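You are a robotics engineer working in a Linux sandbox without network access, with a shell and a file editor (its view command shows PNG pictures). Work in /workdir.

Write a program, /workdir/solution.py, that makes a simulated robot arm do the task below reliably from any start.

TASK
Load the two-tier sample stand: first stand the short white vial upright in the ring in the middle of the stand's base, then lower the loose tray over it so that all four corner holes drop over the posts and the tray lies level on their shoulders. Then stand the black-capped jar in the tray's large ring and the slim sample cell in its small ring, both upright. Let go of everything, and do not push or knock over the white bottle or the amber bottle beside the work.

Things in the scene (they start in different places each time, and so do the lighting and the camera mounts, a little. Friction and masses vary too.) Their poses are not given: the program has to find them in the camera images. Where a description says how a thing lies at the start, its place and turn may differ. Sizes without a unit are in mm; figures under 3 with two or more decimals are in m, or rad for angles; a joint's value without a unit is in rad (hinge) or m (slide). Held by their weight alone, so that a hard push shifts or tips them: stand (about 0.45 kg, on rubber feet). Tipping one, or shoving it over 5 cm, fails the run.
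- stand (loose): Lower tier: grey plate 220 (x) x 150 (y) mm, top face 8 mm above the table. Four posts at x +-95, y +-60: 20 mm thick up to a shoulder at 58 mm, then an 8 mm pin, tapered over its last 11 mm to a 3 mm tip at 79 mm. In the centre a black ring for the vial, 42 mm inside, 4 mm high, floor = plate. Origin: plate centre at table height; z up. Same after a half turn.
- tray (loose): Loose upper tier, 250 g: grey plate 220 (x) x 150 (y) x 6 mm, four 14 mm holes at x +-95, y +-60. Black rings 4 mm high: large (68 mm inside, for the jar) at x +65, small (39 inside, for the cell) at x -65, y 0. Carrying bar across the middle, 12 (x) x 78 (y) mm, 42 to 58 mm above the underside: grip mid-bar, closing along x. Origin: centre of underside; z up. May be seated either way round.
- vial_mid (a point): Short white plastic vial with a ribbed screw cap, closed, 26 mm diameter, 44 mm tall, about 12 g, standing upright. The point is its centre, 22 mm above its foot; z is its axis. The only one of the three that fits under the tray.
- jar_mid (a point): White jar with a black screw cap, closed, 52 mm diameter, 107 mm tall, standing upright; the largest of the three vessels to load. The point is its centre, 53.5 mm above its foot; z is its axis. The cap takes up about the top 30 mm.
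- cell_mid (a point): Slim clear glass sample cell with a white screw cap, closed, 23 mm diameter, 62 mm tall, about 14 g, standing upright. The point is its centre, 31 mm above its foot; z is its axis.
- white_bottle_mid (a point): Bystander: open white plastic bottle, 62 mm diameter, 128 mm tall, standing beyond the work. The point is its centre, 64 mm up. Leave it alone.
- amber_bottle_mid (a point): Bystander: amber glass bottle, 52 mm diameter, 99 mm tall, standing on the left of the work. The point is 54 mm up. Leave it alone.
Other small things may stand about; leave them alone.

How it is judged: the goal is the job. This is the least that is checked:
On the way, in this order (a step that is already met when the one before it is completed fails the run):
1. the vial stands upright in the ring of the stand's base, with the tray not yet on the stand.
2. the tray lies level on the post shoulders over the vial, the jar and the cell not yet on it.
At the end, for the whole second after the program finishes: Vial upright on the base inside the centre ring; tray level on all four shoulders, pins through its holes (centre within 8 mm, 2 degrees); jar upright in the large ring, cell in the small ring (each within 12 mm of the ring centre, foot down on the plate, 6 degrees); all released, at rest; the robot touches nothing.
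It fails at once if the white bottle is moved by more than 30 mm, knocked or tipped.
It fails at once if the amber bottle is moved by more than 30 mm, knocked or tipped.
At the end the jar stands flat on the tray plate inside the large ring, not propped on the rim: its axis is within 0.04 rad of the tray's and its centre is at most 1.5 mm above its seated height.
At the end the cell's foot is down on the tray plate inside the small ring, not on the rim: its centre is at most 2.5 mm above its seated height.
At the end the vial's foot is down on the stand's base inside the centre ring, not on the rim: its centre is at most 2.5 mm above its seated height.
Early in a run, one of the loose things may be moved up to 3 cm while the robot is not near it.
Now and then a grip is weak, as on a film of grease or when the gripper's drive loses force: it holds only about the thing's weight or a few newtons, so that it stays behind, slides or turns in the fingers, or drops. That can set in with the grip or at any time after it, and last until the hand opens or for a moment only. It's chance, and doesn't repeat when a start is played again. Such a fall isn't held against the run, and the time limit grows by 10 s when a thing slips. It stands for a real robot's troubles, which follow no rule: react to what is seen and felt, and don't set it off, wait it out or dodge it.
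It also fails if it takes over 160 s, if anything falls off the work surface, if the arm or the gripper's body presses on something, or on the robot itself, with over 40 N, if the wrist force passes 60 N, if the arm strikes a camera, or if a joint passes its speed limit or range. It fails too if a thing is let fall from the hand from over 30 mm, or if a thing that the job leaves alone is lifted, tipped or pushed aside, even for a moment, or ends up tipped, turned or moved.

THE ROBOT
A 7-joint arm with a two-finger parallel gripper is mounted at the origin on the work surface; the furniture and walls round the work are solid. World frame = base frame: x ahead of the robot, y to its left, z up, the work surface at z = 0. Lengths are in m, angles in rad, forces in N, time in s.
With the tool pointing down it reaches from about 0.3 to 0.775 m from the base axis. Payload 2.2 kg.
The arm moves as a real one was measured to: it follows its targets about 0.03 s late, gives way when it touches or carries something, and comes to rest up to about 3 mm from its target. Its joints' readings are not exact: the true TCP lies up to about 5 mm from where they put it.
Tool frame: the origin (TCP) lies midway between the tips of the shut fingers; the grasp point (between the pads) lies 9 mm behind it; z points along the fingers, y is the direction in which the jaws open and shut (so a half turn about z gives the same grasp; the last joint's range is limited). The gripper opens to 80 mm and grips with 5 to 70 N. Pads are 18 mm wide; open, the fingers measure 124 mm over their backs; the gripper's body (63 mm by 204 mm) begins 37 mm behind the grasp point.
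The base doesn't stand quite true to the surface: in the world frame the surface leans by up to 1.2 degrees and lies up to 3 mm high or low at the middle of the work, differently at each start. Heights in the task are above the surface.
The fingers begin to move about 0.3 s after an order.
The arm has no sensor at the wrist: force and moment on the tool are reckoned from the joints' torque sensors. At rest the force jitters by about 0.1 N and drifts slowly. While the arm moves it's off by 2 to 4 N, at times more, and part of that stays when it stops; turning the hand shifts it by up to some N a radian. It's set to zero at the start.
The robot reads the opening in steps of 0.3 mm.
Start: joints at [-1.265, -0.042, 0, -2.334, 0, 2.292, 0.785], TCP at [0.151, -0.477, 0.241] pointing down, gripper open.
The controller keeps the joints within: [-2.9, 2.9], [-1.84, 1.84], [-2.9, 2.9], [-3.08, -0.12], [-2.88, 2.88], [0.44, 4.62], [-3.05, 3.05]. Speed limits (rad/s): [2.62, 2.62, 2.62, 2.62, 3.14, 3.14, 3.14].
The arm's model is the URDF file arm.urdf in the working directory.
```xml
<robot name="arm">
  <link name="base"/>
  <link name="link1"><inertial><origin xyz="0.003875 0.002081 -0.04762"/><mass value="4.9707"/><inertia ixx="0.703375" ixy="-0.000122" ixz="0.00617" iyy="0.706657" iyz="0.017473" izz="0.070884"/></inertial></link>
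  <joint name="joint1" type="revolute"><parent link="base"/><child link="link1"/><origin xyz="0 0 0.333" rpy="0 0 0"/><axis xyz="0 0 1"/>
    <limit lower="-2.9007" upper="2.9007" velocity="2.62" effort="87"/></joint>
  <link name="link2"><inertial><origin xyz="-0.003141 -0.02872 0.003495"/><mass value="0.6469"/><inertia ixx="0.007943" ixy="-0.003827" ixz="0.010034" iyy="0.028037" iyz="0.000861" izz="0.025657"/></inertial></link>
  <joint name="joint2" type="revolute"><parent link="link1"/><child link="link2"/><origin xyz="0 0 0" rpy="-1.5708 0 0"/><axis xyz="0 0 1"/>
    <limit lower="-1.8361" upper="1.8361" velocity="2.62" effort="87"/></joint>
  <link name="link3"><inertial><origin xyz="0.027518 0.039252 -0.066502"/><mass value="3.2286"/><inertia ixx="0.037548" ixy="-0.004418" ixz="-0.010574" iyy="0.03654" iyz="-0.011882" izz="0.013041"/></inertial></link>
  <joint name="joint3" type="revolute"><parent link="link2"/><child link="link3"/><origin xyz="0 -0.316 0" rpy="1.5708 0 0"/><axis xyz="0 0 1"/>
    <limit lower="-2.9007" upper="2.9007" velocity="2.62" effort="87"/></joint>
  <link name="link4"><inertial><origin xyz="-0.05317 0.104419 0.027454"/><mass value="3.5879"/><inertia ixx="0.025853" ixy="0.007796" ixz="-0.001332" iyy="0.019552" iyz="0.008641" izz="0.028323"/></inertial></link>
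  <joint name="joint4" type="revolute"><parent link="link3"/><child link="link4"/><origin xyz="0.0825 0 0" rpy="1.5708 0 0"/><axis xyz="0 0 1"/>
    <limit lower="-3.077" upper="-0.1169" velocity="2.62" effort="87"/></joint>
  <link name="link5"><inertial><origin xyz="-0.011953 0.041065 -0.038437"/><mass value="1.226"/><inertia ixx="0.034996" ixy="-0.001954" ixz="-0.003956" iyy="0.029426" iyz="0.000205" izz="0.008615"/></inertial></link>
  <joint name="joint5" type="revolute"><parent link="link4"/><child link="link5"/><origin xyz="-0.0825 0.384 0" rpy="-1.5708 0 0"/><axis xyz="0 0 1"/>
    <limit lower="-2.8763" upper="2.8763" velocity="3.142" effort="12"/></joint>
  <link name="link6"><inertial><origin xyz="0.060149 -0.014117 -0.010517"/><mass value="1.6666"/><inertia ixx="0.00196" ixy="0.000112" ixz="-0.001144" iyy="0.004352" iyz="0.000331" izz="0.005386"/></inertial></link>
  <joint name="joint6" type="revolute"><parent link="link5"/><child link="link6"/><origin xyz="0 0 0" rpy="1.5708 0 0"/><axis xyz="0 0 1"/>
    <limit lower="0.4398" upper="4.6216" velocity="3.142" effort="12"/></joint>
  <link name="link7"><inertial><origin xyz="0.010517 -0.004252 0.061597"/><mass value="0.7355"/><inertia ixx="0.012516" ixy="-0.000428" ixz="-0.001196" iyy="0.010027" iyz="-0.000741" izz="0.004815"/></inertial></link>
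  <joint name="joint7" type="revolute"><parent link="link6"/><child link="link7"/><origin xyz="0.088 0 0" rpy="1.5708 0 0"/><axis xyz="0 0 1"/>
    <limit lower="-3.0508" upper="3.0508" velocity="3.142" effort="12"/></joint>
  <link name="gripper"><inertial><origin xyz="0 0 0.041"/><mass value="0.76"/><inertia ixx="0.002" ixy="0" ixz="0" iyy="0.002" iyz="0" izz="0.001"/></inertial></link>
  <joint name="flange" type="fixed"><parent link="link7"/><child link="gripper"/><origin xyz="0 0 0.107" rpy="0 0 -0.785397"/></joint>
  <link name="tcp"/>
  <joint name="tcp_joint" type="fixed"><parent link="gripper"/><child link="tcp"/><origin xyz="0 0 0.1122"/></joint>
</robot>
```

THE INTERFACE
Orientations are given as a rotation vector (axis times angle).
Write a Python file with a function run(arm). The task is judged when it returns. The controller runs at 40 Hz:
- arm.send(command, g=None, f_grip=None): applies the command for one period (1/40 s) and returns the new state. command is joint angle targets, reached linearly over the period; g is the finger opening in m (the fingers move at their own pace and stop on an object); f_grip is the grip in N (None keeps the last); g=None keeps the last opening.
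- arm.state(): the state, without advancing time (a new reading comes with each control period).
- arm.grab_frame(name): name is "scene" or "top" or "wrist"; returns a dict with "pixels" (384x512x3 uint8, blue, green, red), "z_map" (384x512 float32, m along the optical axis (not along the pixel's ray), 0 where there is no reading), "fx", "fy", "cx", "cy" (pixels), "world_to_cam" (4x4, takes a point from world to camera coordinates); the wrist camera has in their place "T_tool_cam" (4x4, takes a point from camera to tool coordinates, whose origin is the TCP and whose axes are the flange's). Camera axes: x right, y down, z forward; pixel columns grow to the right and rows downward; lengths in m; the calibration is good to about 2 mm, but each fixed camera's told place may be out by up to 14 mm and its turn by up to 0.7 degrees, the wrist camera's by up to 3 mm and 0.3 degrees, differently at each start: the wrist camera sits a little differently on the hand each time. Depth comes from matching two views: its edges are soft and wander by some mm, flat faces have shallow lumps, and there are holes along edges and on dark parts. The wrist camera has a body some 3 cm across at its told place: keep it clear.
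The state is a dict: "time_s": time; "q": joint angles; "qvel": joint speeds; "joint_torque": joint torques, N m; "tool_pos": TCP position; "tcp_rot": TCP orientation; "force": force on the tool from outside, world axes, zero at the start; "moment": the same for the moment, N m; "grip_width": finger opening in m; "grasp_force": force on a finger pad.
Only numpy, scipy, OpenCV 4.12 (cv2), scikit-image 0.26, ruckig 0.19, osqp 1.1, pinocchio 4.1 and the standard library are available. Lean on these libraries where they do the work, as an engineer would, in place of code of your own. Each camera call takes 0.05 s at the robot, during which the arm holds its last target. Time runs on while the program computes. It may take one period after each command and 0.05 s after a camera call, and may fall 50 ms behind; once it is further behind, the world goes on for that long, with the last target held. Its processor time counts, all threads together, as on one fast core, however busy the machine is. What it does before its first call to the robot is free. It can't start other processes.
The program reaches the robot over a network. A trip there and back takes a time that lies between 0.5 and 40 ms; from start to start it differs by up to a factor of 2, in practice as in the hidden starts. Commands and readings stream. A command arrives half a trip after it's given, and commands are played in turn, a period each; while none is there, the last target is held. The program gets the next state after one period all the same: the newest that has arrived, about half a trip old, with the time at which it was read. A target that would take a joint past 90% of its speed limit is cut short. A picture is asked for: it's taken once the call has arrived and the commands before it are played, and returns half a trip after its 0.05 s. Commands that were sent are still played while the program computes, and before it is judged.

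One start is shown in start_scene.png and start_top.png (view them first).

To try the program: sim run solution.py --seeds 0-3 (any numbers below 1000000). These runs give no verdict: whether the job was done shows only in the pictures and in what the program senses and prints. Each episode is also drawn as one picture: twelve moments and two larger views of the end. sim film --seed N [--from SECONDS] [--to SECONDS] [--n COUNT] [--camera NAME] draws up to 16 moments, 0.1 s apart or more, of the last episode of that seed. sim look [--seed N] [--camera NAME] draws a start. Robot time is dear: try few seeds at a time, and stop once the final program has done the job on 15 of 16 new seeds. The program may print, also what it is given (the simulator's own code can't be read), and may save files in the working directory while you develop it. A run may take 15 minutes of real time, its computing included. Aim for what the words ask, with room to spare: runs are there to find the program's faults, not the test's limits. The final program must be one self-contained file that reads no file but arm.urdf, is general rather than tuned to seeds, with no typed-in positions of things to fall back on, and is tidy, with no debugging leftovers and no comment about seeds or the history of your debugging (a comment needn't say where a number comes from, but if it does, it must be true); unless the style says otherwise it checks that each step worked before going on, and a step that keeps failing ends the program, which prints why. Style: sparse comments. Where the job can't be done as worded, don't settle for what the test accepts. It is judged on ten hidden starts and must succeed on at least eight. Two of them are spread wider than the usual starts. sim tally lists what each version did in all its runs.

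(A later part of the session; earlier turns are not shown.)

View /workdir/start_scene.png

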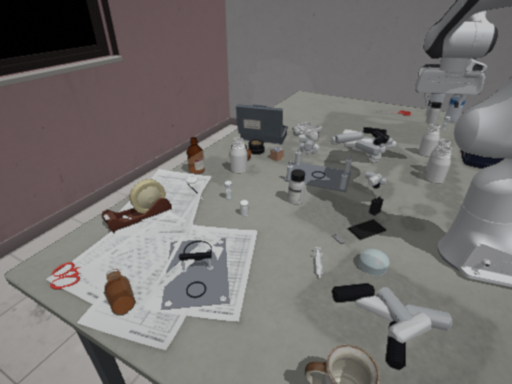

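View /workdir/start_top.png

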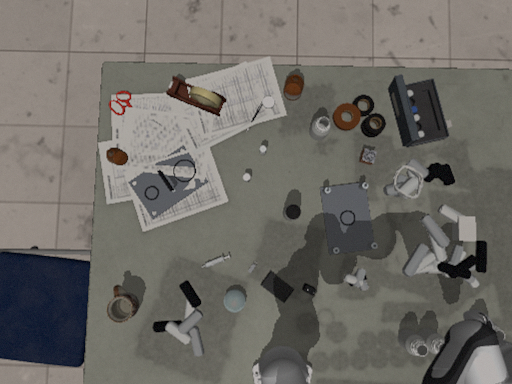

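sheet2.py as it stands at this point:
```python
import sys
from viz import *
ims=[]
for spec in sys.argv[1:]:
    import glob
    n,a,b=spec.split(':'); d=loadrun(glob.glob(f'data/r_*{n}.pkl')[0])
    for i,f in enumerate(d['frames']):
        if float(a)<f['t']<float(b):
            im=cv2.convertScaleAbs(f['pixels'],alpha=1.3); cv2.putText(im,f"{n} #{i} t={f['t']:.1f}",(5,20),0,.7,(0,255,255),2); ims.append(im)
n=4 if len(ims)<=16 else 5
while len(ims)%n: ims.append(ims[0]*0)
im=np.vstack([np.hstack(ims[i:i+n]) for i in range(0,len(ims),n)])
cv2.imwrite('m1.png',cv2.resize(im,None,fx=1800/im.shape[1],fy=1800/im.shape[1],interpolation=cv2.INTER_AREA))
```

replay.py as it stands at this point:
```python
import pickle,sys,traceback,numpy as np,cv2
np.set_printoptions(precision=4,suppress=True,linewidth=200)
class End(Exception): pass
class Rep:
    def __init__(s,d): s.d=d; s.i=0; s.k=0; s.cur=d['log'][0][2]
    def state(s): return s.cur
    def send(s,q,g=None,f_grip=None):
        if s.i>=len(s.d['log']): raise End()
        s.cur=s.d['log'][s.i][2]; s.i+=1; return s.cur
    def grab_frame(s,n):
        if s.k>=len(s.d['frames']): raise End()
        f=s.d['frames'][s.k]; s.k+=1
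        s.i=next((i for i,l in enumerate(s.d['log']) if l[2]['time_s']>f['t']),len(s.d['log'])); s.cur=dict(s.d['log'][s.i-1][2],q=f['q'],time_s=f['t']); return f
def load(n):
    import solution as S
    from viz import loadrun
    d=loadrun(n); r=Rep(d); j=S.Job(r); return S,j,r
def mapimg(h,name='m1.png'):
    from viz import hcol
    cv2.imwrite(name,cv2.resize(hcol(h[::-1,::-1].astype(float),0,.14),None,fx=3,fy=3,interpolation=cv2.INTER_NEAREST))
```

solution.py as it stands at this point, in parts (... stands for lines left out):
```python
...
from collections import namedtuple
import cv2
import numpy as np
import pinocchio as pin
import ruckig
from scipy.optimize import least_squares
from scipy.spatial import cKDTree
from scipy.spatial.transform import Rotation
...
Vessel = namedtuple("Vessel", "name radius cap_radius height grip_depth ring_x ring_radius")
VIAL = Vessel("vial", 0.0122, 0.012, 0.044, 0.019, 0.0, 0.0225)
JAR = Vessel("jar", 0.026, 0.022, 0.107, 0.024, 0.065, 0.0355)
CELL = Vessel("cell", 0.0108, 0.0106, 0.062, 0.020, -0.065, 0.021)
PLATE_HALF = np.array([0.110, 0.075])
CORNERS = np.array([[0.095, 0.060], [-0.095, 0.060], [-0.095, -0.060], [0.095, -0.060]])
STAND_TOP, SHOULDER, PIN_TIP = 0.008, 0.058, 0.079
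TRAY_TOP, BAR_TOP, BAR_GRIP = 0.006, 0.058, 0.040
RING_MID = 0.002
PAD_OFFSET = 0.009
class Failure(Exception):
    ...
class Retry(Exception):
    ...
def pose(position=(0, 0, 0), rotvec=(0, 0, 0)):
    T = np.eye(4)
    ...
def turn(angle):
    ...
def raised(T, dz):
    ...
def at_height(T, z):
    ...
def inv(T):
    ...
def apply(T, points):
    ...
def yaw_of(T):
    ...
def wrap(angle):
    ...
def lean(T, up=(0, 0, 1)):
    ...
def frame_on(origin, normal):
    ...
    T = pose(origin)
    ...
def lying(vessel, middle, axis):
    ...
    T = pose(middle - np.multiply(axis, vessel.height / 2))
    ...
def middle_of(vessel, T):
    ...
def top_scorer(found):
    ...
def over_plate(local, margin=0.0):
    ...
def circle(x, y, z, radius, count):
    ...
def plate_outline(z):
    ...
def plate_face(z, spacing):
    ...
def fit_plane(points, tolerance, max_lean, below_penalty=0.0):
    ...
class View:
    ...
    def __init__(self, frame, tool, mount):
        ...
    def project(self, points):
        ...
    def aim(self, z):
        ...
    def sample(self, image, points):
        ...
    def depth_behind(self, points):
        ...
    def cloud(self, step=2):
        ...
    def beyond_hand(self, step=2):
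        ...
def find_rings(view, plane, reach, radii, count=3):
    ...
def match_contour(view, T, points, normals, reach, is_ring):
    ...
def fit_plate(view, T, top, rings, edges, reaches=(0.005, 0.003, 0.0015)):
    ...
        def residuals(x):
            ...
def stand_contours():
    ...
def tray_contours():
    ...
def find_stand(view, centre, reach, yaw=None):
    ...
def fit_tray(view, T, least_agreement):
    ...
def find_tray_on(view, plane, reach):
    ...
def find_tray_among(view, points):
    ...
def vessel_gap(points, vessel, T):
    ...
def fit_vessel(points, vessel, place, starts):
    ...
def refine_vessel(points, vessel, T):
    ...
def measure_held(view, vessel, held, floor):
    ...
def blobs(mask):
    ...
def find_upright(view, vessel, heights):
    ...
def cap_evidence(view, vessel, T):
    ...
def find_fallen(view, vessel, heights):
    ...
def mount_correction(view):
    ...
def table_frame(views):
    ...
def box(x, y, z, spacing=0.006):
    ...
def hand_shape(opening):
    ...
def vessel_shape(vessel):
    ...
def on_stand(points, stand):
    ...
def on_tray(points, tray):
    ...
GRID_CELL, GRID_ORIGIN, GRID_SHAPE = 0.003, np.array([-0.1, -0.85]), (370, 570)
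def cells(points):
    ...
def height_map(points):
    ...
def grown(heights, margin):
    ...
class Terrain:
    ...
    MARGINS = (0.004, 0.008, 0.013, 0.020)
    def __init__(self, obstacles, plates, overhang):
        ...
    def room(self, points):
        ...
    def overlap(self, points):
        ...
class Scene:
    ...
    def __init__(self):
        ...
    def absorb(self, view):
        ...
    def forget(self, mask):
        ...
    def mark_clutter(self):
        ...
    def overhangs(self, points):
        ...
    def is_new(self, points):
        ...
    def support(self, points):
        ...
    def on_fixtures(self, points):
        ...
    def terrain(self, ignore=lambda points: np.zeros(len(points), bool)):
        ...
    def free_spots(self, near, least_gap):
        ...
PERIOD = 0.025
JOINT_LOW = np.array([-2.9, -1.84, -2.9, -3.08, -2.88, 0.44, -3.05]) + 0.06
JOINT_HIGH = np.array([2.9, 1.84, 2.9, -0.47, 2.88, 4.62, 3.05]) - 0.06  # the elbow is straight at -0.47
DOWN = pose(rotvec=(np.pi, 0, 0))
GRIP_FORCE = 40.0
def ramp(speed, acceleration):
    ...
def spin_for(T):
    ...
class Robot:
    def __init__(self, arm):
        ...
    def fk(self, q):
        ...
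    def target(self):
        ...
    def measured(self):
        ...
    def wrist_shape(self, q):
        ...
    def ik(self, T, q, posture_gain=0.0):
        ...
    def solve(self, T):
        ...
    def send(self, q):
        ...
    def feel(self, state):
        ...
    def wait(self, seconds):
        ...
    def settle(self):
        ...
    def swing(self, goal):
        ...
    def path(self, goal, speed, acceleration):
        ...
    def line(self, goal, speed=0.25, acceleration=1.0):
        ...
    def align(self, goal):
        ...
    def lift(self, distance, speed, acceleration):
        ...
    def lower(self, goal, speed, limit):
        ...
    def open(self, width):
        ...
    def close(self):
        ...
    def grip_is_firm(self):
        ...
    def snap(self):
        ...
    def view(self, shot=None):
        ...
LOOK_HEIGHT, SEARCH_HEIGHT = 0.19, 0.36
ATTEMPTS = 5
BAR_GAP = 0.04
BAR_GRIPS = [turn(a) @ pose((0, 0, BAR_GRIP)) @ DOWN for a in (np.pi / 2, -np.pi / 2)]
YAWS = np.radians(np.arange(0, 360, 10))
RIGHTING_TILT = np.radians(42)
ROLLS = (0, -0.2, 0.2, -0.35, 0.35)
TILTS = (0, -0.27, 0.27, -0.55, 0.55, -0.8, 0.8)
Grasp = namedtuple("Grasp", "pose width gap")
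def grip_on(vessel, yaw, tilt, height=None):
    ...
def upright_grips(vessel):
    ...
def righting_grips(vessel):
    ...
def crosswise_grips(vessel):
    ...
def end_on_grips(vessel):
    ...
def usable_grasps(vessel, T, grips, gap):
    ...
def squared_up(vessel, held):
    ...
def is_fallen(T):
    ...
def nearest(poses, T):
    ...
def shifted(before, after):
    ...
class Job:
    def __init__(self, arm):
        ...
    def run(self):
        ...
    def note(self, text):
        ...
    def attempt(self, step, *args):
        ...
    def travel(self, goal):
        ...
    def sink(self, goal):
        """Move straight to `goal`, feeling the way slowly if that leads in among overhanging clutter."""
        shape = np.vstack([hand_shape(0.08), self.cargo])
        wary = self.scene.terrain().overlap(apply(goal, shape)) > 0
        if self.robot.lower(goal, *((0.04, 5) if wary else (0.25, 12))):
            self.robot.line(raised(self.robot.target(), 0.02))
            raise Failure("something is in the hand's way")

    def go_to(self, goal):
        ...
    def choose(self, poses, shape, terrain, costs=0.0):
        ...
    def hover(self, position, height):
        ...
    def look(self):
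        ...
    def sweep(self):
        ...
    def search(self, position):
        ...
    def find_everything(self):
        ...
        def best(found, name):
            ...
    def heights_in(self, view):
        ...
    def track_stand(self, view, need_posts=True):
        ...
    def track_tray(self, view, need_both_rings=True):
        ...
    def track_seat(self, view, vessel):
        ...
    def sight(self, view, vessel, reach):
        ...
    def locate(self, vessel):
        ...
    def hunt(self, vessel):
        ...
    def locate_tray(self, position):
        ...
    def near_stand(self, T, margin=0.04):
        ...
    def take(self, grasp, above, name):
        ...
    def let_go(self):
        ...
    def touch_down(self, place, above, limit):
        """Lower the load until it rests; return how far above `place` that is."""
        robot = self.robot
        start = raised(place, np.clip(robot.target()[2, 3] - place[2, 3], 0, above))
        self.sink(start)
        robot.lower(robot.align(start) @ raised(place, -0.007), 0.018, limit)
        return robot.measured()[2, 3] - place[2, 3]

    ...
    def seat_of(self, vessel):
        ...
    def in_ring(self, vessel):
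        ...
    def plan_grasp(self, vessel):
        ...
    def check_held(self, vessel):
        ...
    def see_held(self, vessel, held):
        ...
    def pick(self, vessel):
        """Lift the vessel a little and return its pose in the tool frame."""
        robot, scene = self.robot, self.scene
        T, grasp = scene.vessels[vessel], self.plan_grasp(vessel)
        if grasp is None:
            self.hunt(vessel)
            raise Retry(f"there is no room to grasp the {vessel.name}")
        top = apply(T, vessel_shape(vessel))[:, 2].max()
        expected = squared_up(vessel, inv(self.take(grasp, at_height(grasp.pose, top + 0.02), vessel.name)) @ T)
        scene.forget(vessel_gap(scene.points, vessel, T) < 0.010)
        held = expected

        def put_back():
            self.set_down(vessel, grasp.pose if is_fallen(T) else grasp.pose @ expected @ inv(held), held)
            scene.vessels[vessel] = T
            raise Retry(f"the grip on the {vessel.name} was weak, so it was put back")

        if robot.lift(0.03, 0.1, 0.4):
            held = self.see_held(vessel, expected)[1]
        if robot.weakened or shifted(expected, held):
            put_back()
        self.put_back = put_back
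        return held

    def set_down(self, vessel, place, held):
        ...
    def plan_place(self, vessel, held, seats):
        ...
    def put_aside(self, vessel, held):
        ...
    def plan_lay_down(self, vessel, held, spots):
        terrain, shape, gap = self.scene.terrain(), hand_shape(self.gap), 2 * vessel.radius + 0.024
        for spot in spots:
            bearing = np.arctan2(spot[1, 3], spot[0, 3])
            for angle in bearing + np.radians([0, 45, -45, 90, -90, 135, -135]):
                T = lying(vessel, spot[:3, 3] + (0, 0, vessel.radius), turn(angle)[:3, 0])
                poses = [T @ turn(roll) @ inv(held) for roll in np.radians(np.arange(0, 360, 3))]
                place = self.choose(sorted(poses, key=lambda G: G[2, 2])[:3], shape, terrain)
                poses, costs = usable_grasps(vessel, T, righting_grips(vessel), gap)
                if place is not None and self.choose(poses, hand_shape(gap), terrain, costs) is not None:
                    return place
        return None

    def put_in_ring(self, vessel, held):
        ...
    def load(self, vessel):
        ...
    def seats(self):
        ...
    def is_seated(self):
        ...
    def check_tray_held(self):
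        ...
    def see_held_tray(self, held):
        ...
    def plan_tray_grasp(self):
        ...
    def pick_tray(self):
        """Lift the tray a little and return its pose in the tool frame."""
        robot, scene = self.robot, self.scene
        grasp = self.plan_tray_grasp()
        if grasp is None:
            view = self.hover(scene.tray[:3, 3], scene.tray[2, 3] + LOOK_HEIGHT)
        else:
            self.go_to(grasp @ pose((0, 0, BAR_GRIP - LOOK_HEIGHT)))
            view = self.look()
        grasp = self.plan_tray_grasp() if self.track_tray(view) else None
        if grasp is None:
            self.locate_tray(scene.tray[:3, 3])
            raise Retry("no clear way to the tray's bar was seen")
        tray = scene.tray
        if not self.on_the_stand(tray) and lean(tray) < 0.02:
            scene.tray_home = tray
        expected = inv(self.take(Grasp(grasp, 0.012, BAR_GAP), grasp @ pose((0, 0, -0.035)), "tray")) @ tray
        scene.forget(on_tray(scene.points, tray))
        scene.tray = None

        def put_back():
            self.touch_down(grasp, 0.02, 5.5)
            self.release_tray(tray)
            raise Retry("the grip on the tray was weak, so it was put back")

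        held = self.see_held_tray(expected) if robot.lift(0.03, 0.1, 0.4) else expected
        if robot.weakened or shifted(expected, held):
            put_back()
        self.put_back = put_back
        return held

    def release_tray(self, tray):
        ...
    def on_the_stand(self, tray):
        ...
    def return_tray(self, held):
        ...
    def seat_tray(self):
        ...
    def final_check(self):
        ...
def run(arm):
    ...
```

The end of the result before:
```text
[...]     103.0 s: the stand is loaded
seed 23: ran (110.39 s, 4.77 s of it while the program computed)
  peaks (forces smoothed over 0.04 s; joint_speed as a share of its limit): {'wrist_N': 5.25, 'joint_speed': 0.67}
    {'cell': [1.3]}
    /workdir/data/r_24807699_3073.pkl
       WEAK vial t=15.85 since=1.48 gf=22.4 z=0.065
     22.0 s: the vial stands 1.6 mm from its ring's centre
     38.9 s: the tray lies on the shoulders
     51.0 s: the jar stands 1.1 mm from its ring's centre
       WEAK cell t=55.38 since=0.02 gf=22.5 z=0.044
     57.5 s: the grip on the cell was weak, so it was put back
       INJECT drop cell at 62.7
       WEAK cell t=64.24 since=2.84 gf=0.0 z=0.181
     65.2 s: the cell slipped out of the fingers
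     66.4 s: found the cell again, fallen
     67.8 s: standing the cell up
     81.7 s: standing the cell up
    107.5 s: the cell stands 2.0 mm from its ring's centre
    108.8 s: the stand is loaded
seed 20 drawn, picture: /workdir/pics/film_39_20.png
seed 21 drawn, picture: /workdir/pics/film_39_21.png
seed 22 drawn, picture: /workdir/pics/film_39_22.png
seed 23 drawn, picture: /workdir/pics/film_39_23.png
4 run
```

```bash
cd /workdir; python3 sheet2.py 3074:33:72 3070:18:53
```

View /workdir/m1.png

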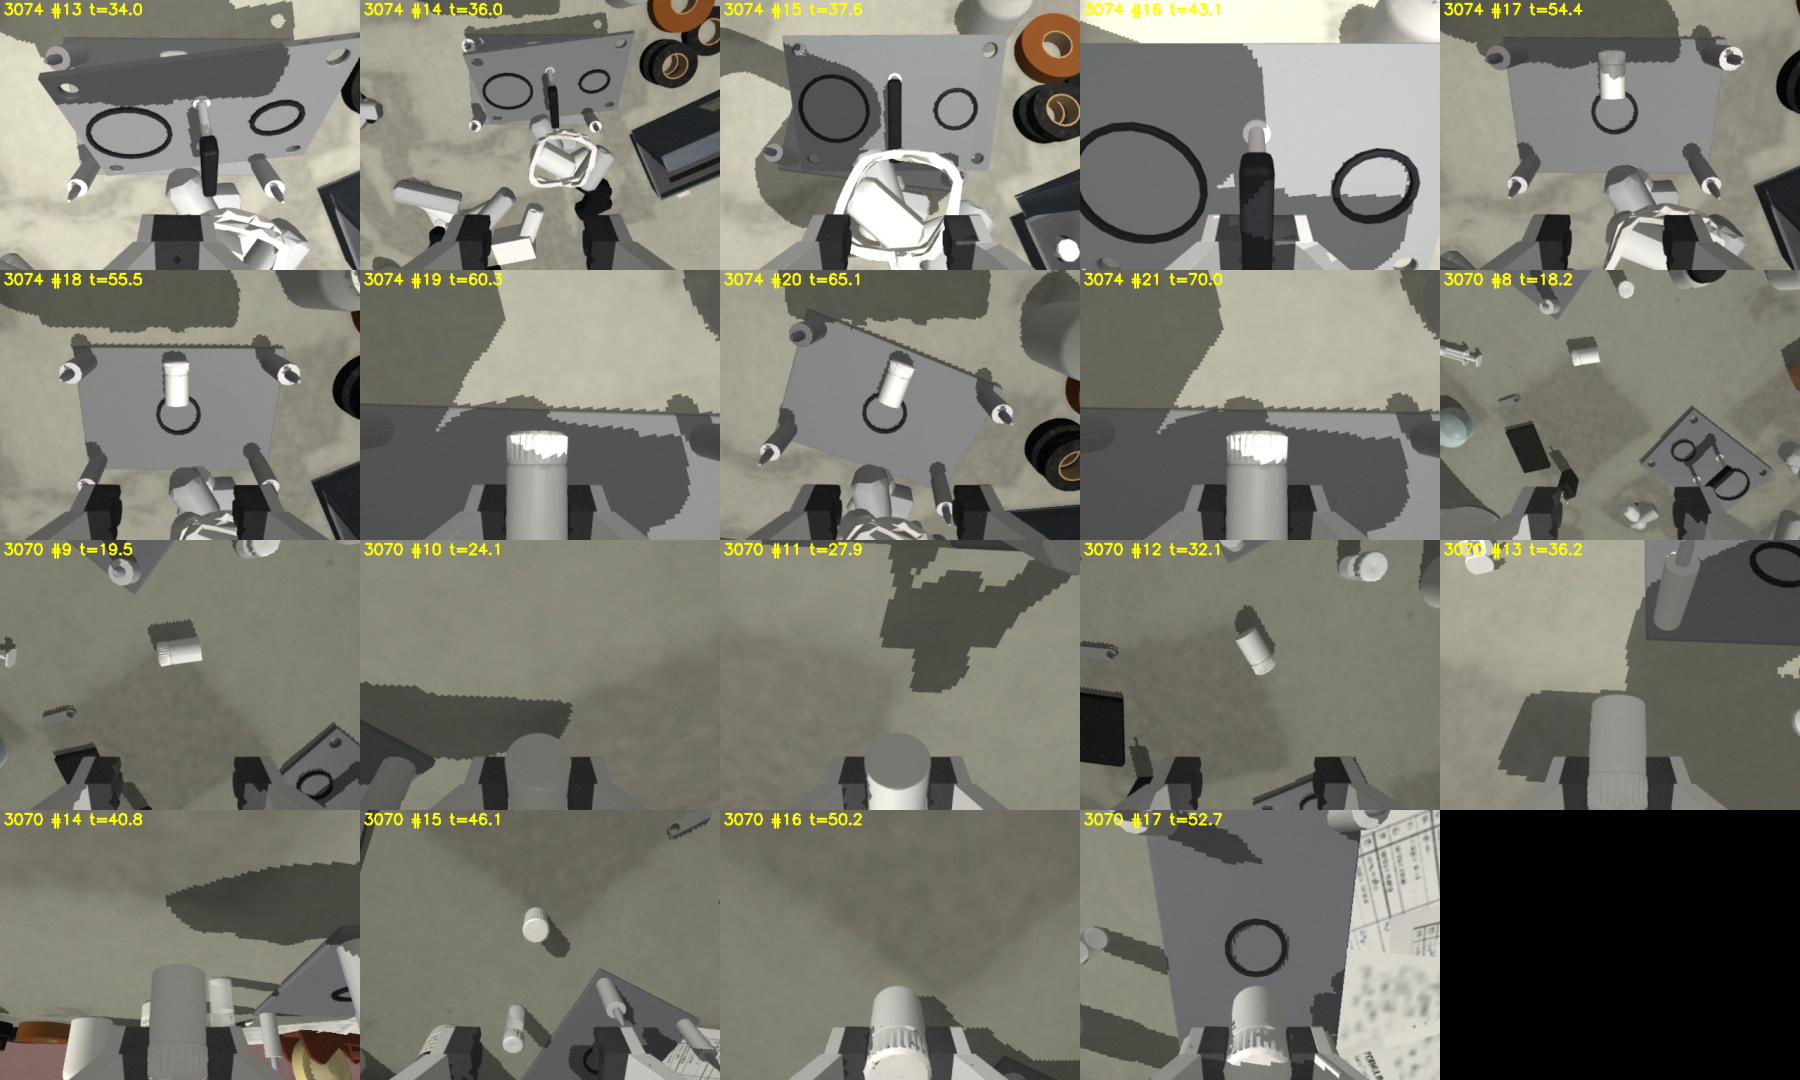

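```bash
cd /workdir; cat > t14.py <<'E'
from replay import *
import glob
S,j,r=load(glob.glob('data/r_*3074.pkl')[0])
om=S.measure_held
def mh(view,v,held,floor):
    T=om(view,v,held,floor); print(r.cur['time_s'],v.name,held[:3,3],T[:3,3],T[:3,2],np.degrees(S.pin.log3((T@S.inv(held))[:3,:3])),T is held); return T
S.measure_held=mh
op=j.plan_lay_down
def pl(v,held,spots):
    print([s[:2,3] for s in spots])
    T=S.lying(v,spots[0][:3,3]+(0,0,v.radius),np.array([1.,0,0]))
    poses=sorted([T@S.turn(a)@S.inv(held) for a in np.radians(np.arange(0,360,3))],key=lambda G:G[2,2])[:3]
    print([S.apply(G,S.hand_shape(j.gap))[:,2].min() for G in poses]); return op(v,held,spots)
j.plan_lay_down=pl
try: j.run()
except Exception as e: print(repr(e))
E
python3 t14.py
```

```text
14.8083 vial [-0.0001  0.      0.025 ] [-0.0006  0.      0.0251] [-0.0082  0.     -1.    ] [-0.      0.5211  0.    ] False
17.4333 vial [-0.0006  0.      0.0251] [-0.0005  0.      0.0251] [-0.005  0.    -1.   ] [ 0.     -0.1822  0.    ] False
 22.6 s: the vial stands 1.8 mm from its ring's centre
 34.7 s: the tray slipped out of the fingers
 36.0 s: found the tray again
 55.5 s: standing the vial up
60.2667 vial [-0.0106  0.     -0.0154] [-0.0054  0.     -0.0124] [ 0.8597 -0.      0.5107] [-0.      0.5652  0.    ] False
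 64.1 s: the grip on the vial was weak, so it was put back
 65.1 s: standing the vial up
69.975 vial [-0.0107  0.     -0.0154] [-0.0115  0.     -0.0161] [0.8536 0.     0.5209] [-0.     -0.0119  0.    ] False
[array([ 0.59 , -0.097]), array([ 0.428, -0.1  ]), array([ 0.395, -0.193]), array([0.602, 0.029])]
[np.float64(-0.00030382314902424774), np.float64(-0.0022814159630944004), np.float64(-0.0022858816544780985)]
Failure('there is nowhere to put the vial down')
```

```bash
cd /workdir; python3 - <<'E'
s=open('solution.py').read()
def rep(a,b,n=1):
    global s
    assert s.count(a)==n,(a,s.count(a)); s=s.replace(a,b)
def between(a,b,new):
    global s
    i=s.index(a); j=s.index(b,i); s=s[:i]+new+s[j:]
rep("if robot.weakened or shifted(expected, held):\n            put_back()\n        self.put_back = put_back\n        return held\n\n    def set_down","if robot.weakened or (shifted(expected, held) and not is_fallen(T)):\n            put_back()\n        self.put_back = put_back\n        return held\n\n    def set_down")
rep('''                place = self.choose(sorted(poses, key=lambda G: G[2, 2])[:3], shape, terrain)
''','''                steepest = min(poses, key=lambda G: G[2, 2])
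                rise = max(0, 0.003 - apply(steepest, shape)[:, 2].min())
                place = self.choose([raised(steepest, rise)], shape, terrain)
''')
rep("(0.04, 5) if wary","(0.04, 6) if wary")
rep('''        robot.lower(robot.align(start) @ raised(place, -0.007), 0.018, limit)
        return robot.measured()[2, 3] - place[2, 3]
''','''        goal, gaps = robot.align(start) @ raised(place, -0.007), [np.inf]
        # The force reading wanders, so an early stop counts only if the load will go no further.
        for _ in range(4):
            stopped = robot.lower(goal, 0.018, limit)
            gaps.append(robot.measured()[2, 3] - place[2, 3])
            if not stopped or gaps[-1] < 0.002 or gaps[-2] - gaps[-1] < 0.0007:
                break
        return gaps[-1]
''')
open('solution.py','w').write(s)
E
cat solution.py | sed -n '1,520p'
```

```bash
cd /workdir; sed -n '520,1000p' solution.py
```

```bash
cd /workdir; sed -n '1000,1500p' solution.py
```

```text
"""Load the two-tier sample stand: vial, tray, jar, cell.

Everything is measured with the wrist camera. Poses are 4x4 matrices in the table frame (the base
frame levelled onto the work surface), in metres. A vessel's frame has its origin at the foot.
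"""
from collections import namedtuple

import cv2
import numpy as np
import pinocchio as pin
import ruckig
from scipy.optimize import least_squares
from scipy.spatial import cKDTree
from scipy.spatial.transform import Rotation

cv2.setNumThreads(1)

Vessel = namedtuple("Vessel", "name radius cap_radius height grip_depth ring_x ring_radius")
VIAL = Vessel("vial", 0.0122, 0.012, 0.044, 0.019, 0.0, 0.0225)
JAR = Vessel("jar", 0.026, 0.022, 0.107, 0.024, 0.065, 0.0355)
CELL = Vessel("cell", 0.0108, 0.0106, 0.062, 0.020, -0.065, 0.021)

PLATE_HALF = np.array([0.110, 0.075])
CORNERS = np.array([[0.095, 0.060], [-0.095, 0.060], [-0.095, -0.060], [0.095, -0.060]])
STAND_TOP, SHOULDER, PIN_TIP = 0.008, 0.058, 0.079
TRAY_TOP, BAR_TOP, BAR_GRIP = 0.006, 0.058, 0.040
RING_MID = 0.002
PAD_OFFSET = 0.009


class Failure(Exception):
    """The job cannot go on."""


class Retry(Exception):
    """One attempt at a step went wrong."""


# ---------------------------------------------------------------- geometry

def pose(position=(0, 0, 0), rotvec=(0, 0, 0)):
    T = np.eye(4)
    T[:3, :3] = pin.exp3(np.array(rotvec, float))
    T[:3, 3] = position
    return T


def turn(angle):
    return pose(rotvec=(0, 0, angle))


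def raised(T, dz):
    return pose((0, 0, dz)) @ T


def at_height(T, z):
    return raised(T, z - T[2, 3])


def inv(T):
    return np.linalg.inv(T)


def apply(T, points):
    return points @ T[:3, :3].T + T[:3, 3]


def yaw_of(T):
    return np.arctan2(T[1, 0], T[0, 0])


def wrap(angle):
    return (angle + np.pi) % (2 * np.pi) - np.pi


def lean(T, up=(0, 0, 1)):
    return np.arccos(np.clip(T[:3, 2] @ up, -1, 1))


def frame_on(origin, normal):
    """A frame whose z axis is `normal`, turned as little as possible."""
    T = pose(origin)
    T[:3, :3] = Rotation.align_vectors([normal], [[0, 0, 1]])[0].as_matrix()
    return T


def lying(vessel, middle, axis):
    """The pose of a vessel on its side, its y axis level."""
    level = np.cross((0, 0, 1), axis)
    level /= np.linalg.norm(level)
    T = pose(middle - np.multiply(axis, vessel.height / 2))
    T[:3, :3] = np.c_[np.cross(level, axis), level, axis]
    return T


def middle_of(vessel, T):
    return apply(T, np.array([0, 0, vessel.height / 2]))


def top_scorer(found):
    return max((f for f in found if f), key=lambda f: f[0], default=None)


def over_plate(local, margin=0.0):
    return np.all(np.abs(local[..., :2]) < PLATE_HALF + margin, axis=-1)


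def circle(x, y, z, radius, count):
    """Points on a level circle and their outward normals."""
    a = np.linspace(0, 2 * np.pi, count, endpoint=False)
    normals = np.c_[np.cos(a), np.sin(a), np.zeros(count)]
    return normals * radius + (x, y, z), normals


def plate_outline(z):
    points, normals = [], []
    for axis in (0, 1):
        along = np.arange(0.006 - PLATE_HALF[1 - axis], PLATE_HALF[1 - axis] - 0.005, 0.004)
        for side in (-1, 1):
            p = np.full((len(along), 3), z, float)
            p[:, axis], p[:, 1 - axis] = side * PLATE_HALF[axis], along
            points.append(p)
            normals.append(np.tile(side * np.eye(3)[axis], (len(along), 1)))
    return np.vstack(points), np.vstack(normals)


def plate_face(z, spacing):
    x, y = np.meshgrid(*(np.linspace(-half, half, 2 + int(2 * half / spacing)) for half in PLATE_HALF))
    return np.c_[x.ravel(), y.ravel(), np.full(x.size, z)]


def fit_plane(points, tolerance, max_lean, below_penalty=0.0):
    """The dominant near-level plane as a frame, and its inliers."""
    rng = np.random.default_rng(0)
    some = points[rng.choice(len(points), min(len(points), 2000), replace=False)]
    a, b, c = some[rng.integers(len(some), size=(3, 200))]
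    normals = np.cross(b - a, c - a)
    normals /= np.linalg.norm(normals, axis=1, keepdims=True) + 1e-12
    normals *= np.sign(normals[:, 2:])
    gap = some @ normals.T - np.sum(a * normals, axis=1)
    votes = (np.abs(gap) < tolerance).sum(0) - below_penalty * (gap < -2 * tolerance).sum(0)
    best = np.argmax(np.where(normals[:, 2] > np.cos(max_lean), votes, -np.inf))
    origin, normal = a[best], normals[best]
    for _ in range(3):
        inliers = np.abs((points - origin) @ normal) < tolerance
        if inliers.sum() < 20:
            break
        origin = points[inliers].mean(0)
        normal = np.linalg.eigh(np.cov(points[inliers].T))[1][:, 0]
        normal = normal * np.sign(normal[2])
    return frame_on(origin, normal), inliers


# ---------------------------------------------------------------- vision

class View:
    """One wrist picture and its points in the table frame."""

    def __init__(self, frame, tool, mount):
        self.tool = tool
        self.camera = tool @ mount @ frame["T_tool_cam"]
        self.focal = np.array([frame["fx"], frame["fy"]])
        self.centre = np.array([frame["cx"], frame["cy"]])
        self.gray = cv2.cvtColor(frame["pixels"], cv2.COLOR_BGR2GRAY).astype(np.float32)
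        self.shade = cv2.GaussianBlur(np.log(self.gray + 8), (0, 0), 0.7)
        raw = frame["z_map"]
        self.depth = np.where(raw > 0, raw, cv2.medianBlur(raw, 5))
        rows, cols = np.indices(raw.shape, dtype=np.float32)
        rays = np.dstack([(cols - self.centre[0]) / self.focal[0],
                          (rows - self.centre[1]) / self.focal[1], np.ones_like(rows)])
        self.points = apply(self.camera, (rays * self.depth[..., None]).reshape(-1, 3)).reshape(rays.shape)
        # Soft depth edges trail points along the line of sight.
        smooth = cv2.blur(self.depth, (3, 3))
        slope = cv2.magnitude(cv2.Sobel(smooth, -1, 1, 0), cv2.Sobel(smooth, -1, 0, 1)) / 8
        self.solid = (self.depth > 0) & (slope * self.focal[0] < 4.5 * self.depth)
        close = (self.depth > 0) & (self.depth < 0.13)
        self.hand = cv2.dilate(close.astype(np.uint8), np.ones((13, 13), np.uint8)) > 0

    def project(self, points):
        """Pixel positions and depths."""
        local = apply(inv(self.camera), points)
        depth = np.maximum(local[..., 2], 1e-3)
        return local[..., :2] / depth[..., None] * self.focal + self.centre, depth

    def aim(self, z):
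        """Where the optical axis meets the height z."""
        return self.camera[:3, 3] + self.camera[:3, 2] * (z - self.camera[2, 3]) / self.camera[2, 2]

    def sample(self, image, points):
        """`image` at a 2-D array of points; NaN outside the picture."""
        pixels = self.project(points)[0].astype(np.float32)
        return cv2.remap(image, pixels, None, cv2.INTER_LINEAR, borderValue=np.nan)

    def depth_behind(self, points):
        """How far behind each point the seen surface lies; NaN where there is no reading."""
        pixels, depth = self.project(points)
        u, v = np.rint(pixels).astype(int).T
        height, width = self.depth.shape
        seen = self.depth[np.clip(v, 0, height - 1), np.clip(u, 0, width - 1)]
        known = (u >= 0) & (u < width) & (v >= 0) & (v < height) & (seen > 0)
        return np.where(known, seen - depth, np.nan)

    def cloud(self, step=2):
        return self.points[::step, ::step][self.solid[::step, ::step]]

    def beyond_hand(self, step=2):
        return self.points[::step, ::step][(self.solid & ~self.hand)[::step, ::step]]


def find_rings(view, plane, reach, radii, count=3):
    """For each radius, the best thin dark circles on a plane, as (score, centre in the plane)."""
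    cell = 0.0015
    steps = np.arange(-reach, reach, cell)
    x, y = np.meshgrid(steps, steps)
    flat = view.sample(view.shade, apply(plane, np.dstack([x, y, np.zeros_like(x)])))
    unseen = np.isnan(flat)
    flat[unseen] = 0
    dark = cv2.morphologyEx(flat, cv2.MORPH_BLACKHAT, cv2.getStructuringElement(cv2.MORPH_ELLIPSE, (7, 7)))
    dark = np.where(unseen, 0, np.clip(dark / 0.4, 0, 1))
    found = []
    for radius in radii:
        half = int((radius + 0.008) / cell)
        off = np.abs(np.hypot(*np.ogrid[-half:half + 1, -half:half + 1]) * cell - radius)
        on, beside = off < 0.0012, (off > 0.0045) & (off < 0.0075)
        score = cv2.filter2D(dark, -1, (on / on.sum() - beside / beside.sum()).astype(np.float32))
        peaks = []
        for _ in range(count):
            _, value, _, (u, v) = cv2.minMaxLoc(score)
            peaks.append((value, np.array([steps[u], steps[v], 0])))
            cv2.circle(score, (u, v), 10, -1, -1)
        found.append(peaks)
    return found


def match_contour(view, T, points, normals, reach, is_ring):
    """Where a model contour shows in the picture: points on the sight lines, and their strengths."""
    step = 0.00025
    side = 16 if is_ring else 3
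    offsets = np.arange(-round(reach / step) - side, round(reach / step) + side + 1) * step
    shade = view.sample(view.shade, apply(T, points[:, None] + offsets[:, None] * normals[:, None]))
    before, middle, after = shade[:, :-2 * side], shade[:, side:-side], shade[:, 2 * side:]
    response = (np.minimum(before, after) - middle) if is_ring else np.abs(after - before)
    response = np.nan_to_num(response)
    peak = response.max(1)
    weight = np.maximum(response - 0.7 * peak[:, None], 0) + 1e-9
    shift = weight @ offsets[side:-side] / weight.sum(1)
    seen = ~np.isnan(shade).any(1) & (view.depth_behind(apply(T, points)) > -0.02)
    strength = np.clip(peak / 0.15 - (1 if is_ring else 0.3), 0, 1) * seen
    return apply(T, points + shift[:, None] * normals), strength


def fit_plate(view, T, top, rings, edges, reaches=(0.005, 0.003, 0.0015)):
    """Refine a plate's pose on its rings and edges in colour and on its top face in depth."""
    contours = [(c, True) for c in rings] + [(c, False) for c in edges]
    points = np.vstack([c[0] for c, _ in contours])
    normals = np.vstack([c[1] for c, _ in contours])
    cloud = view.cloud(6)
    for reach in reaches:
        matches = [match_contour(view, T, *c, reach, is_ring) for c, is_ring in contours]
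        seen = apply(inv(T), np.vstack([m[0] for m in matches]))
        strength = np.concatenate([m[1] for m in matches])
        eye = apply(inv(T), view.camera[:3, 3])
        face = apply(inv(T), cloud)
        face = face[over_plate(face, -0.006) & (np.abs(face[:, 2] - top) < reach + 0.002)]
        if len(face) < 30:
            return T, 0.0
        face = face[::1 + len(face) // 400]

        def residuals(x):
            back = inv(pose(x[:3], 10 * x[3:]))
            origin, rays = apply(back, eye), (seen - eye) @ back[:3, :3].T
            hits = origin + rays * ((points[:, 2] - origin[2]) / rays[:, 2])[:, None]
            return np.r_[strength * np.sum((hits - points) * normals, axis=1),
                         apply(back, face)[:, 2] - top, 0.1 * x]

        fit = least_squares(residuals, np.zeros(6), loss="cauchy", f_scale=reach / 2, max_nfev=8)
        T = T @ pose(fit.x[:3], 10 * fit.x[3:])
    on_rings = sum(len(c[0]) for c in rings)
    return T, np.mean((strength[:on_rings] > 0.3) & (np.abs(fit.fun[:on_rings]) < 0.0012))


def stand_contours():
    rings = [circle(0, 0, STAND_TOP + RING_MID, VIAL.ring_radius, 90)]
    return rings, [plate_outline(STAND_TOP)] + [circle(*c, SHOULDER, 0.010, 24) for c in CORNERS]


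def tray_contours():
    rings = [circle(v.ring_x, 0, TRAY_TOP + RING_MID, v.ring_radius, 70) for v in (JAR, CELL)]
    return rings, [plate_outline(TRAY_TOP)] + [circle(*c, TRAY_TOP, 0.007, 16) for c in CORNERS]


def find_stand(view, centre, reach, yaw=None):
    """(score, pose) or None: a ring on the table, with posts round it unless the yaw is given."""
    points = view.beyond_hand()
    tops = cKDTree(points[(points[:, 2] > 0.045) & (points[:, 2] < PIN_TIP + 0.005), :2])
    plane = pose((*centre[:2], STAND_TOP + RING_MID))
    yaws = np.radians(np.arange(180)) if yaw is None else [yaw]
    posts = np.array([CORNERS @ turn(a)[:2, :2].T for a in yaws])
    found = []
    for score, ring in find_rings(view, plane, reach, [VIAL.ring_radius])[0]:
        xy = apply(plane, ring)[:2]
        on, around = (tops.query_ball_point(posts + xy, r, return_length=True) for r in (0.009, 0.022))
        fill = (on / (around + 3)).sum(1)
        if score > 0.25 and (yaw is not None or fill.max() > 1.8):
            found.append((score + fill.max(), pose((*xy, 0)) @ turn(yaws[fill.argmax()])))
    if not found:
        return None
    score, T = top_scorer(found)
    T, agreement = fit_plate(view, T, STAND_TOP, *stand_contours())
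    return (score + agreement, T) if agreement > 0.3 and lean(T) < 0.05 else None


def fit_tray(view, T, least_agreement):
    """(score, pose) or None; the depth must not show anything behind the plate or the bar."""
    T, agreement = fit_plate(view, T, TRAY_TOP, *tray_contours())
    face = plate_face(TRAY_TOP, 0.015) * (0.9, 0.85, 1)
    bar = np.linspace((0, -0.03, BAR_TOP), (0, 0.03, BAR_TOP), 20)
    holes = [np.mean(view.depth_behind(apply(T, part)) > 0.02) for part in (face, bar)]
    return (agreement, T) if agreement > least_agreement and holes[0] < 0.05 and holes[1] < 0.5 else None


def find_tray_on(view, plane, reach):
    """(score, pose) or None: both rings, or one and the bar, where `plane` is the plate's top face."""
    large, small = find_rings(view, plane @ pose((0, 0, RING_MID)), reach, [JAR.ring_radius, CELL.ring_radius])
    guesses = [(a + b, (p + q) / 2, np.arctan2(*(p - q)[1::-1])) for a, p in large for b, q in small
               if min(a, b) > 0.2 and abs(np.linalg.norm(p - q) - (JAR.ring_x - CELL.ring_x)) < 0.008]
    if not guesses:
        points = apply(inv(plane), view.beyond_hand())
        tops = points[np.abs(points[:, 2] - (BAR_TOP - TRAY_TOP)) < 0.007]
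        for (score, ring), ring_x in ((large[0], JAR.ring_x), (small[0], CELL.ring_x)):
            near = tops[np.linalg.norm(tops[:, :2] - ring[:2], axis=1) < 0.1] - ring
            for yaw in np.radians(np.arange(0, 360, 2)) if score > 0.4 else ():
                x, y, _ = np.abs(near @ turn(yaw)[:3, :3] + (ring_x, 0, 0)).T
                fill = np.sum((x < 0.006) & (y < 0.04)) / (np.sum((x < 0.02) & (y < 0.05)) + 20)
                if fill > 0.5:
                    guesses.append((score + fill - 1, ring - ring_x * turn(yaw)[:3, 0], yaw))
    if not guesses:
        return None
    score, centre, yaw = top_scorer(guesses)
    found = fit_tray(view, plane @ pose(centre - (0, 0, TRAY_TOP)) @ turn(yaw), 0.33)
    return found and (score + found[0], found[1])


def find_tray_among(view, points):
    """(score, pose) or None: the tray on one of the broad faces in `points`, however it leans."""
    found = []
    for _ in range(2):
        if len(points) > 200:
            plane, inliers = fit_plane(points, 0.002, 1.1)
            found.append(find_tray_on(view, plane, 0.2))
            points = points[~inliers]
    return top_scorer(found)


def vessel_gap(points, vessel, T):
    """Roughly the signed distance of points from the vessel's surface."""
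    local = apply(inv(T), points)
    radius = np.interp(vessel.height - local[:, 2], (0.030, 0.042), (vessel.cap_radius, vessel.radius))
    return np.maximum(np.hypot(local[:, 0], local[:, 1]) - radius,
                      np.abs(local[:, 2] - vessel.height / 2) - vessel.height / 2)


def fit_vessel(points, vessel, place, starts):
    """The best pose `place(x)` for the points, and the share of them that lie on the vessel."""
    points = points[::1 + len(points) // 500]
    fits = [least_squares(lambda x: np.r_[vessel_gap(points, vessel, place(x)), 0.1 * (x - start)], start,
                          loss="cauchy", f_scale=0.0015, max_nfev=20) for start in np.array(starts, float)]
    fit = min(fits, key=lambda f: f.cost)
    return place(fit.x), np.mean(np.abs(fit.fun[:len(points)]) < 0.002)


def refine_vessel(points, vessel, T):
    middle = pose((0, 0, vessel.height / 2))
    return fit_vessel(points, vessel, lambda x: T @ middle @ pose(x[:3], (30 * x[3], 30 * x[4], 0)) @ inv(middle),
                      [np.zeros(5)])


def measure_held(view, vessel, held, floor):
    """The vessel's pose in the tool frame, allowing for sliding and turning between the pads."""
    if abs(held[1, 2]) > 0.7:  # held end to end, it can only turn about its own axis
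        return held
    points = view.cloud()
    points = apply(inv(view.tool), points[points[:, 2] > floor])
    pads = pose((0, 0, -PAD_OFFSET))
    points = points[(np.abs(points[:, 1]) < 0.6 * vessel.cap_radius)
                    & (np.linalg.norm(points - pads[:3, 3], axis=1) < vessel.height + 0.005)]
    if len(points) < 40:
        return held
    T, agreement = fit_vessel(points, vessel,
                              lambda x: pads @ pose((x[0], 0, x[1]), (0, 30 * x[2], 0)) @ inv(pads) @ held,
                              [(0, slide, angle / 30) for slide in (0, 0.008) for angle in (0, -0.45, 0.45)])
    return T if agreement > 0.6 else held


def blobs(mask):
    """Each patch of the mask that is wholly in the picture, as (window round it, mask in the window)."""
    joined = cv2.morphologyEx(mask.astype(np.uint8), cv2.MORPH_CLOSE, np.ones((5, 5), np.uint8))
    count, labels, boxes, _ = cv2.connectedComponentsWithStats(joined)
    for label in range(1, count):
        u, v, w, h, area = boxes[label]
        if area >= 40 and min(u, v) > 2 and u + w < mask.shape[1] - 2 and v + h < mask.shape[0] - 2:
            window = np.s_[max(v - h, 0):v + 2 * h, max(u - w, 0):u + 2 * w]
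            yield window, (labels[window] == label) & mask[window]


def find_upright(view, vessel, heights):
    """Candidates (score, pose) with a flat round top; `heights` are above whatever supports them."""
    found = []
    for window, mine in blobs(view.solid & (np.abs(heights - vessel.height) < 0.007)):
        points = view.points[window][mine]
        top = np.percentile(points[:, 2], 65)
        flat = np.abs(points[:, 2] - top) < 0.003
        if flat.sum() < 20:
            continue
        xy = points[flat, :2].astype(np.float32)
        centre, radius = cv2.minEnclosingCircle(xy)
        roundness = cv2.contourArea(cv2.convexHull(xy)) / (np.pi * radius ** 2)
        near = view.points[window][view.solid[window] & (heights[window] != 0)]
        outside = np.linalg.norm(near[:, :2] - centre, axis=1) - vessel.cap_radius
        core = near[outside < -0.4 * vessel.cap_radius, 2]
        crowd = (outside > 0.005) & (outside < 0.012) & (near[:, 2] > top - 0.015)
        dark = np.median(view.gray[window][mine]) < 0.6 * np.percentile(view.gray[window], 75)
        if len(core) < 5 or (vessel is JAR and not dark):
            continue
        misfit = np.array([(np.percentile(heights[window][mine], 65) - vessel.height) / 0.004,
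                           (radius / vessel.cap_radius - 1) / 0.25, (1 - roundness) / 0.4,
                           np.median(np.abs(core - top)) / 0.003, crowd.sum() / flat.sum() / 0.3,
                           float(dark and vessel is not JAR)])
        if np.abs(misfit).max() < 1.3:
            found.append((-misfit @ misfit, pose((*centre, np.median(core) - vessel.height))))
    return found


def cap_evidence(view, vessel, T):
    """How much the end that T's z axis points to looks like the cap: dark, or ribbed above a seam."""
    eye = apply(inv(T), view.camera[:3, 3])
    from_top, angle = np.meshgrid(np.arange(0.003, 0.018, 0.0005),
                                  np.arctan2(eye[1], eye[0]) + np.linspace(-0.9, 0.9, 44))
    side = np.dstack([np.cos(angle), np.sin(angle)]) * vessel.cap_radius
    shade = np.log(np.nan_to_num(view.sample(view.gray, apply(T, np.dstack([side, vessel.height - from_top])))) + 8)
    if vessel is JAR:
        return -np.median(shade)
    cap = cv2.blur(shade[:, :16], (5, 1))
    ribs = np.median(np.abs(cap[:-4] - 2 * cap[2:-2] + cap[4:]))
    seam = np.abs(np.median(shade[:, 18:] - shade[:, 15:-3], axis=0)).max()
    return np.log(ribs + 0.003) + np.log(seam + 0.01)


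def find_fallen(view, vessel, heights):
    """Candidates (score, pose) for the vessel on its side."""
    found = []
    for window, mine in blobs(view.solid & (heights > 1.1 * vessel.radius) & (heights < 2 * vessel.radius + 0.03)):
        points = view.points[window][mine]
        axis = np.append(np.linalg.eigh(np.cov(points[:, :2].T))[1][:, 1], 0)
        across = np.cross(axis, (0, 0, 1))
        ends, sides = (np.percentile(points @ d, (1, 99)) for d in (axis, across))
        if abs(np.ptp(ends) - vessel.height) > 0.003 + 0.12 * vessel.height or np.ptp(sides) > 2.6 * vessel.radius:
            continue
        middle = axis * ends.mean() + across * sides.mean()
        middle[2] = np.percentile(points[:, 2], 80) - vessel.radius
        fits = [refine_vessel(points, vessel, lying(vessel, middle, d)) for d in (axis, -axis)]
        T, agreement = max(fits, key=lambda fit: cap_evidence(view, vessel, fit[0]))
        if agreement > 0.6 and np.percentile(heights[window][mine], 80) > 2 * vessel.radius - 0.005:
            found.append((agreement, lying(vessel, middle_of(vessel, T), T[:3, 2])))
    return found


def mount_correction(view):
    """The camera's sideways error on the hand, from the two open pads lying evenly about the TCP."""
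    x, y, z = apply(inv(view.tool), view.points[view.depth > 0]).T
    pads = y[(z > -0.014) & (z < -0.004) & (np.abs(x) < 0.02)]
    return pose((0, -(np.percentile(pads[pads < 0], 95) + np.percentile(pads[pads > 0], 5)) / 2, 0))


def table_frame(views):
    points = np.vstack([view.cloud(6) for view in views])
    plane = fit_plane(points[np.abs(points[:, 2]) < 0.03], 0.0018, 0.06, below_penalty=3)[0]
    normal = plane[:3, 2]
    return frame_on(normal * (normal @ plane[:3, 3]), normal)


# ---------------------------------------------------------------- obstacles

def box(x, y, z, spacing=0.006):
    """Points on the faces of a box, given its ranges."""
    axes = [np.linspace(lo, hi, 2 + int((hi - lo) / spacing)) for lo, hi in (x, y, z)]
    grid = np.stack(np.meshgrid(*axes, indexing="ij"), axis=-1)
    shell = np.ones(grid.shape[:3], bool)
    shell[1:-1, 1:-1, 1:-1] = False
    return grid[shell]


def hand_shape(opening):
    parts = [box((-0.032, 0.032), (-0.102, 0.102), (-0.052, -0.046)),
             box((-0.032, 0.032), (-0.102, 0.102), (-0.112, -0.060), 0.012),
             box((0.032, 0.098), (-0.018, 0.018), (-0.110, -0.074), 0.009),
             box((-0.05, 0.05), (-0.05, 0.05), (-0.26, -0.125), 0.02)]
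    for side in (1, -1):
        parts.append(box((-0.009, 0.009), (opening / 2, opening / 2 + 0.014), (-0.018, 0)) * (1, side, 1))
        parts.append(box((-0.011, 0.011), (opening / 2, opening / 2 + 0.024), (-0.046, -0.018)) * (1, side, 1))
    return np.vstack(parts)


def vessel_shape(vessel):
    return np.vstack([circle(0, 0, z, vessel.radius, 16)[0] for z in np.linspace(0, vessel.height, 6)])


def on_stand(points, stand):
    local = np.abs(apply(inv(stand), points))
    on_post = (np.linalg.norm(local[..., :2] - CORNERS[0], axis=-1) < 0.016) & (local[..., 2] < PIN_TIP + 0.008)
    return on_post | (over_plate(local, 0.008) & (local[..., 2] < STAND_TOP + 0.008))


def on_tray(points, tray):
    local = apply(inv(tray), points)
    on_bar = np.all(np.abs(local - (0, 0, 0.035)) < (0.014, 0.048, 0.032), axis=-1)
    return on_bar | (over_plate(local, 0.008) & (np.abs(local[..., 2]) < TRAY_TOP + 0.008))


GRID_CELL, GRID_ORIGIN, GRID_SHAPE = 0.003, np.array([-0.1, -0.85]), (370, 570)
```

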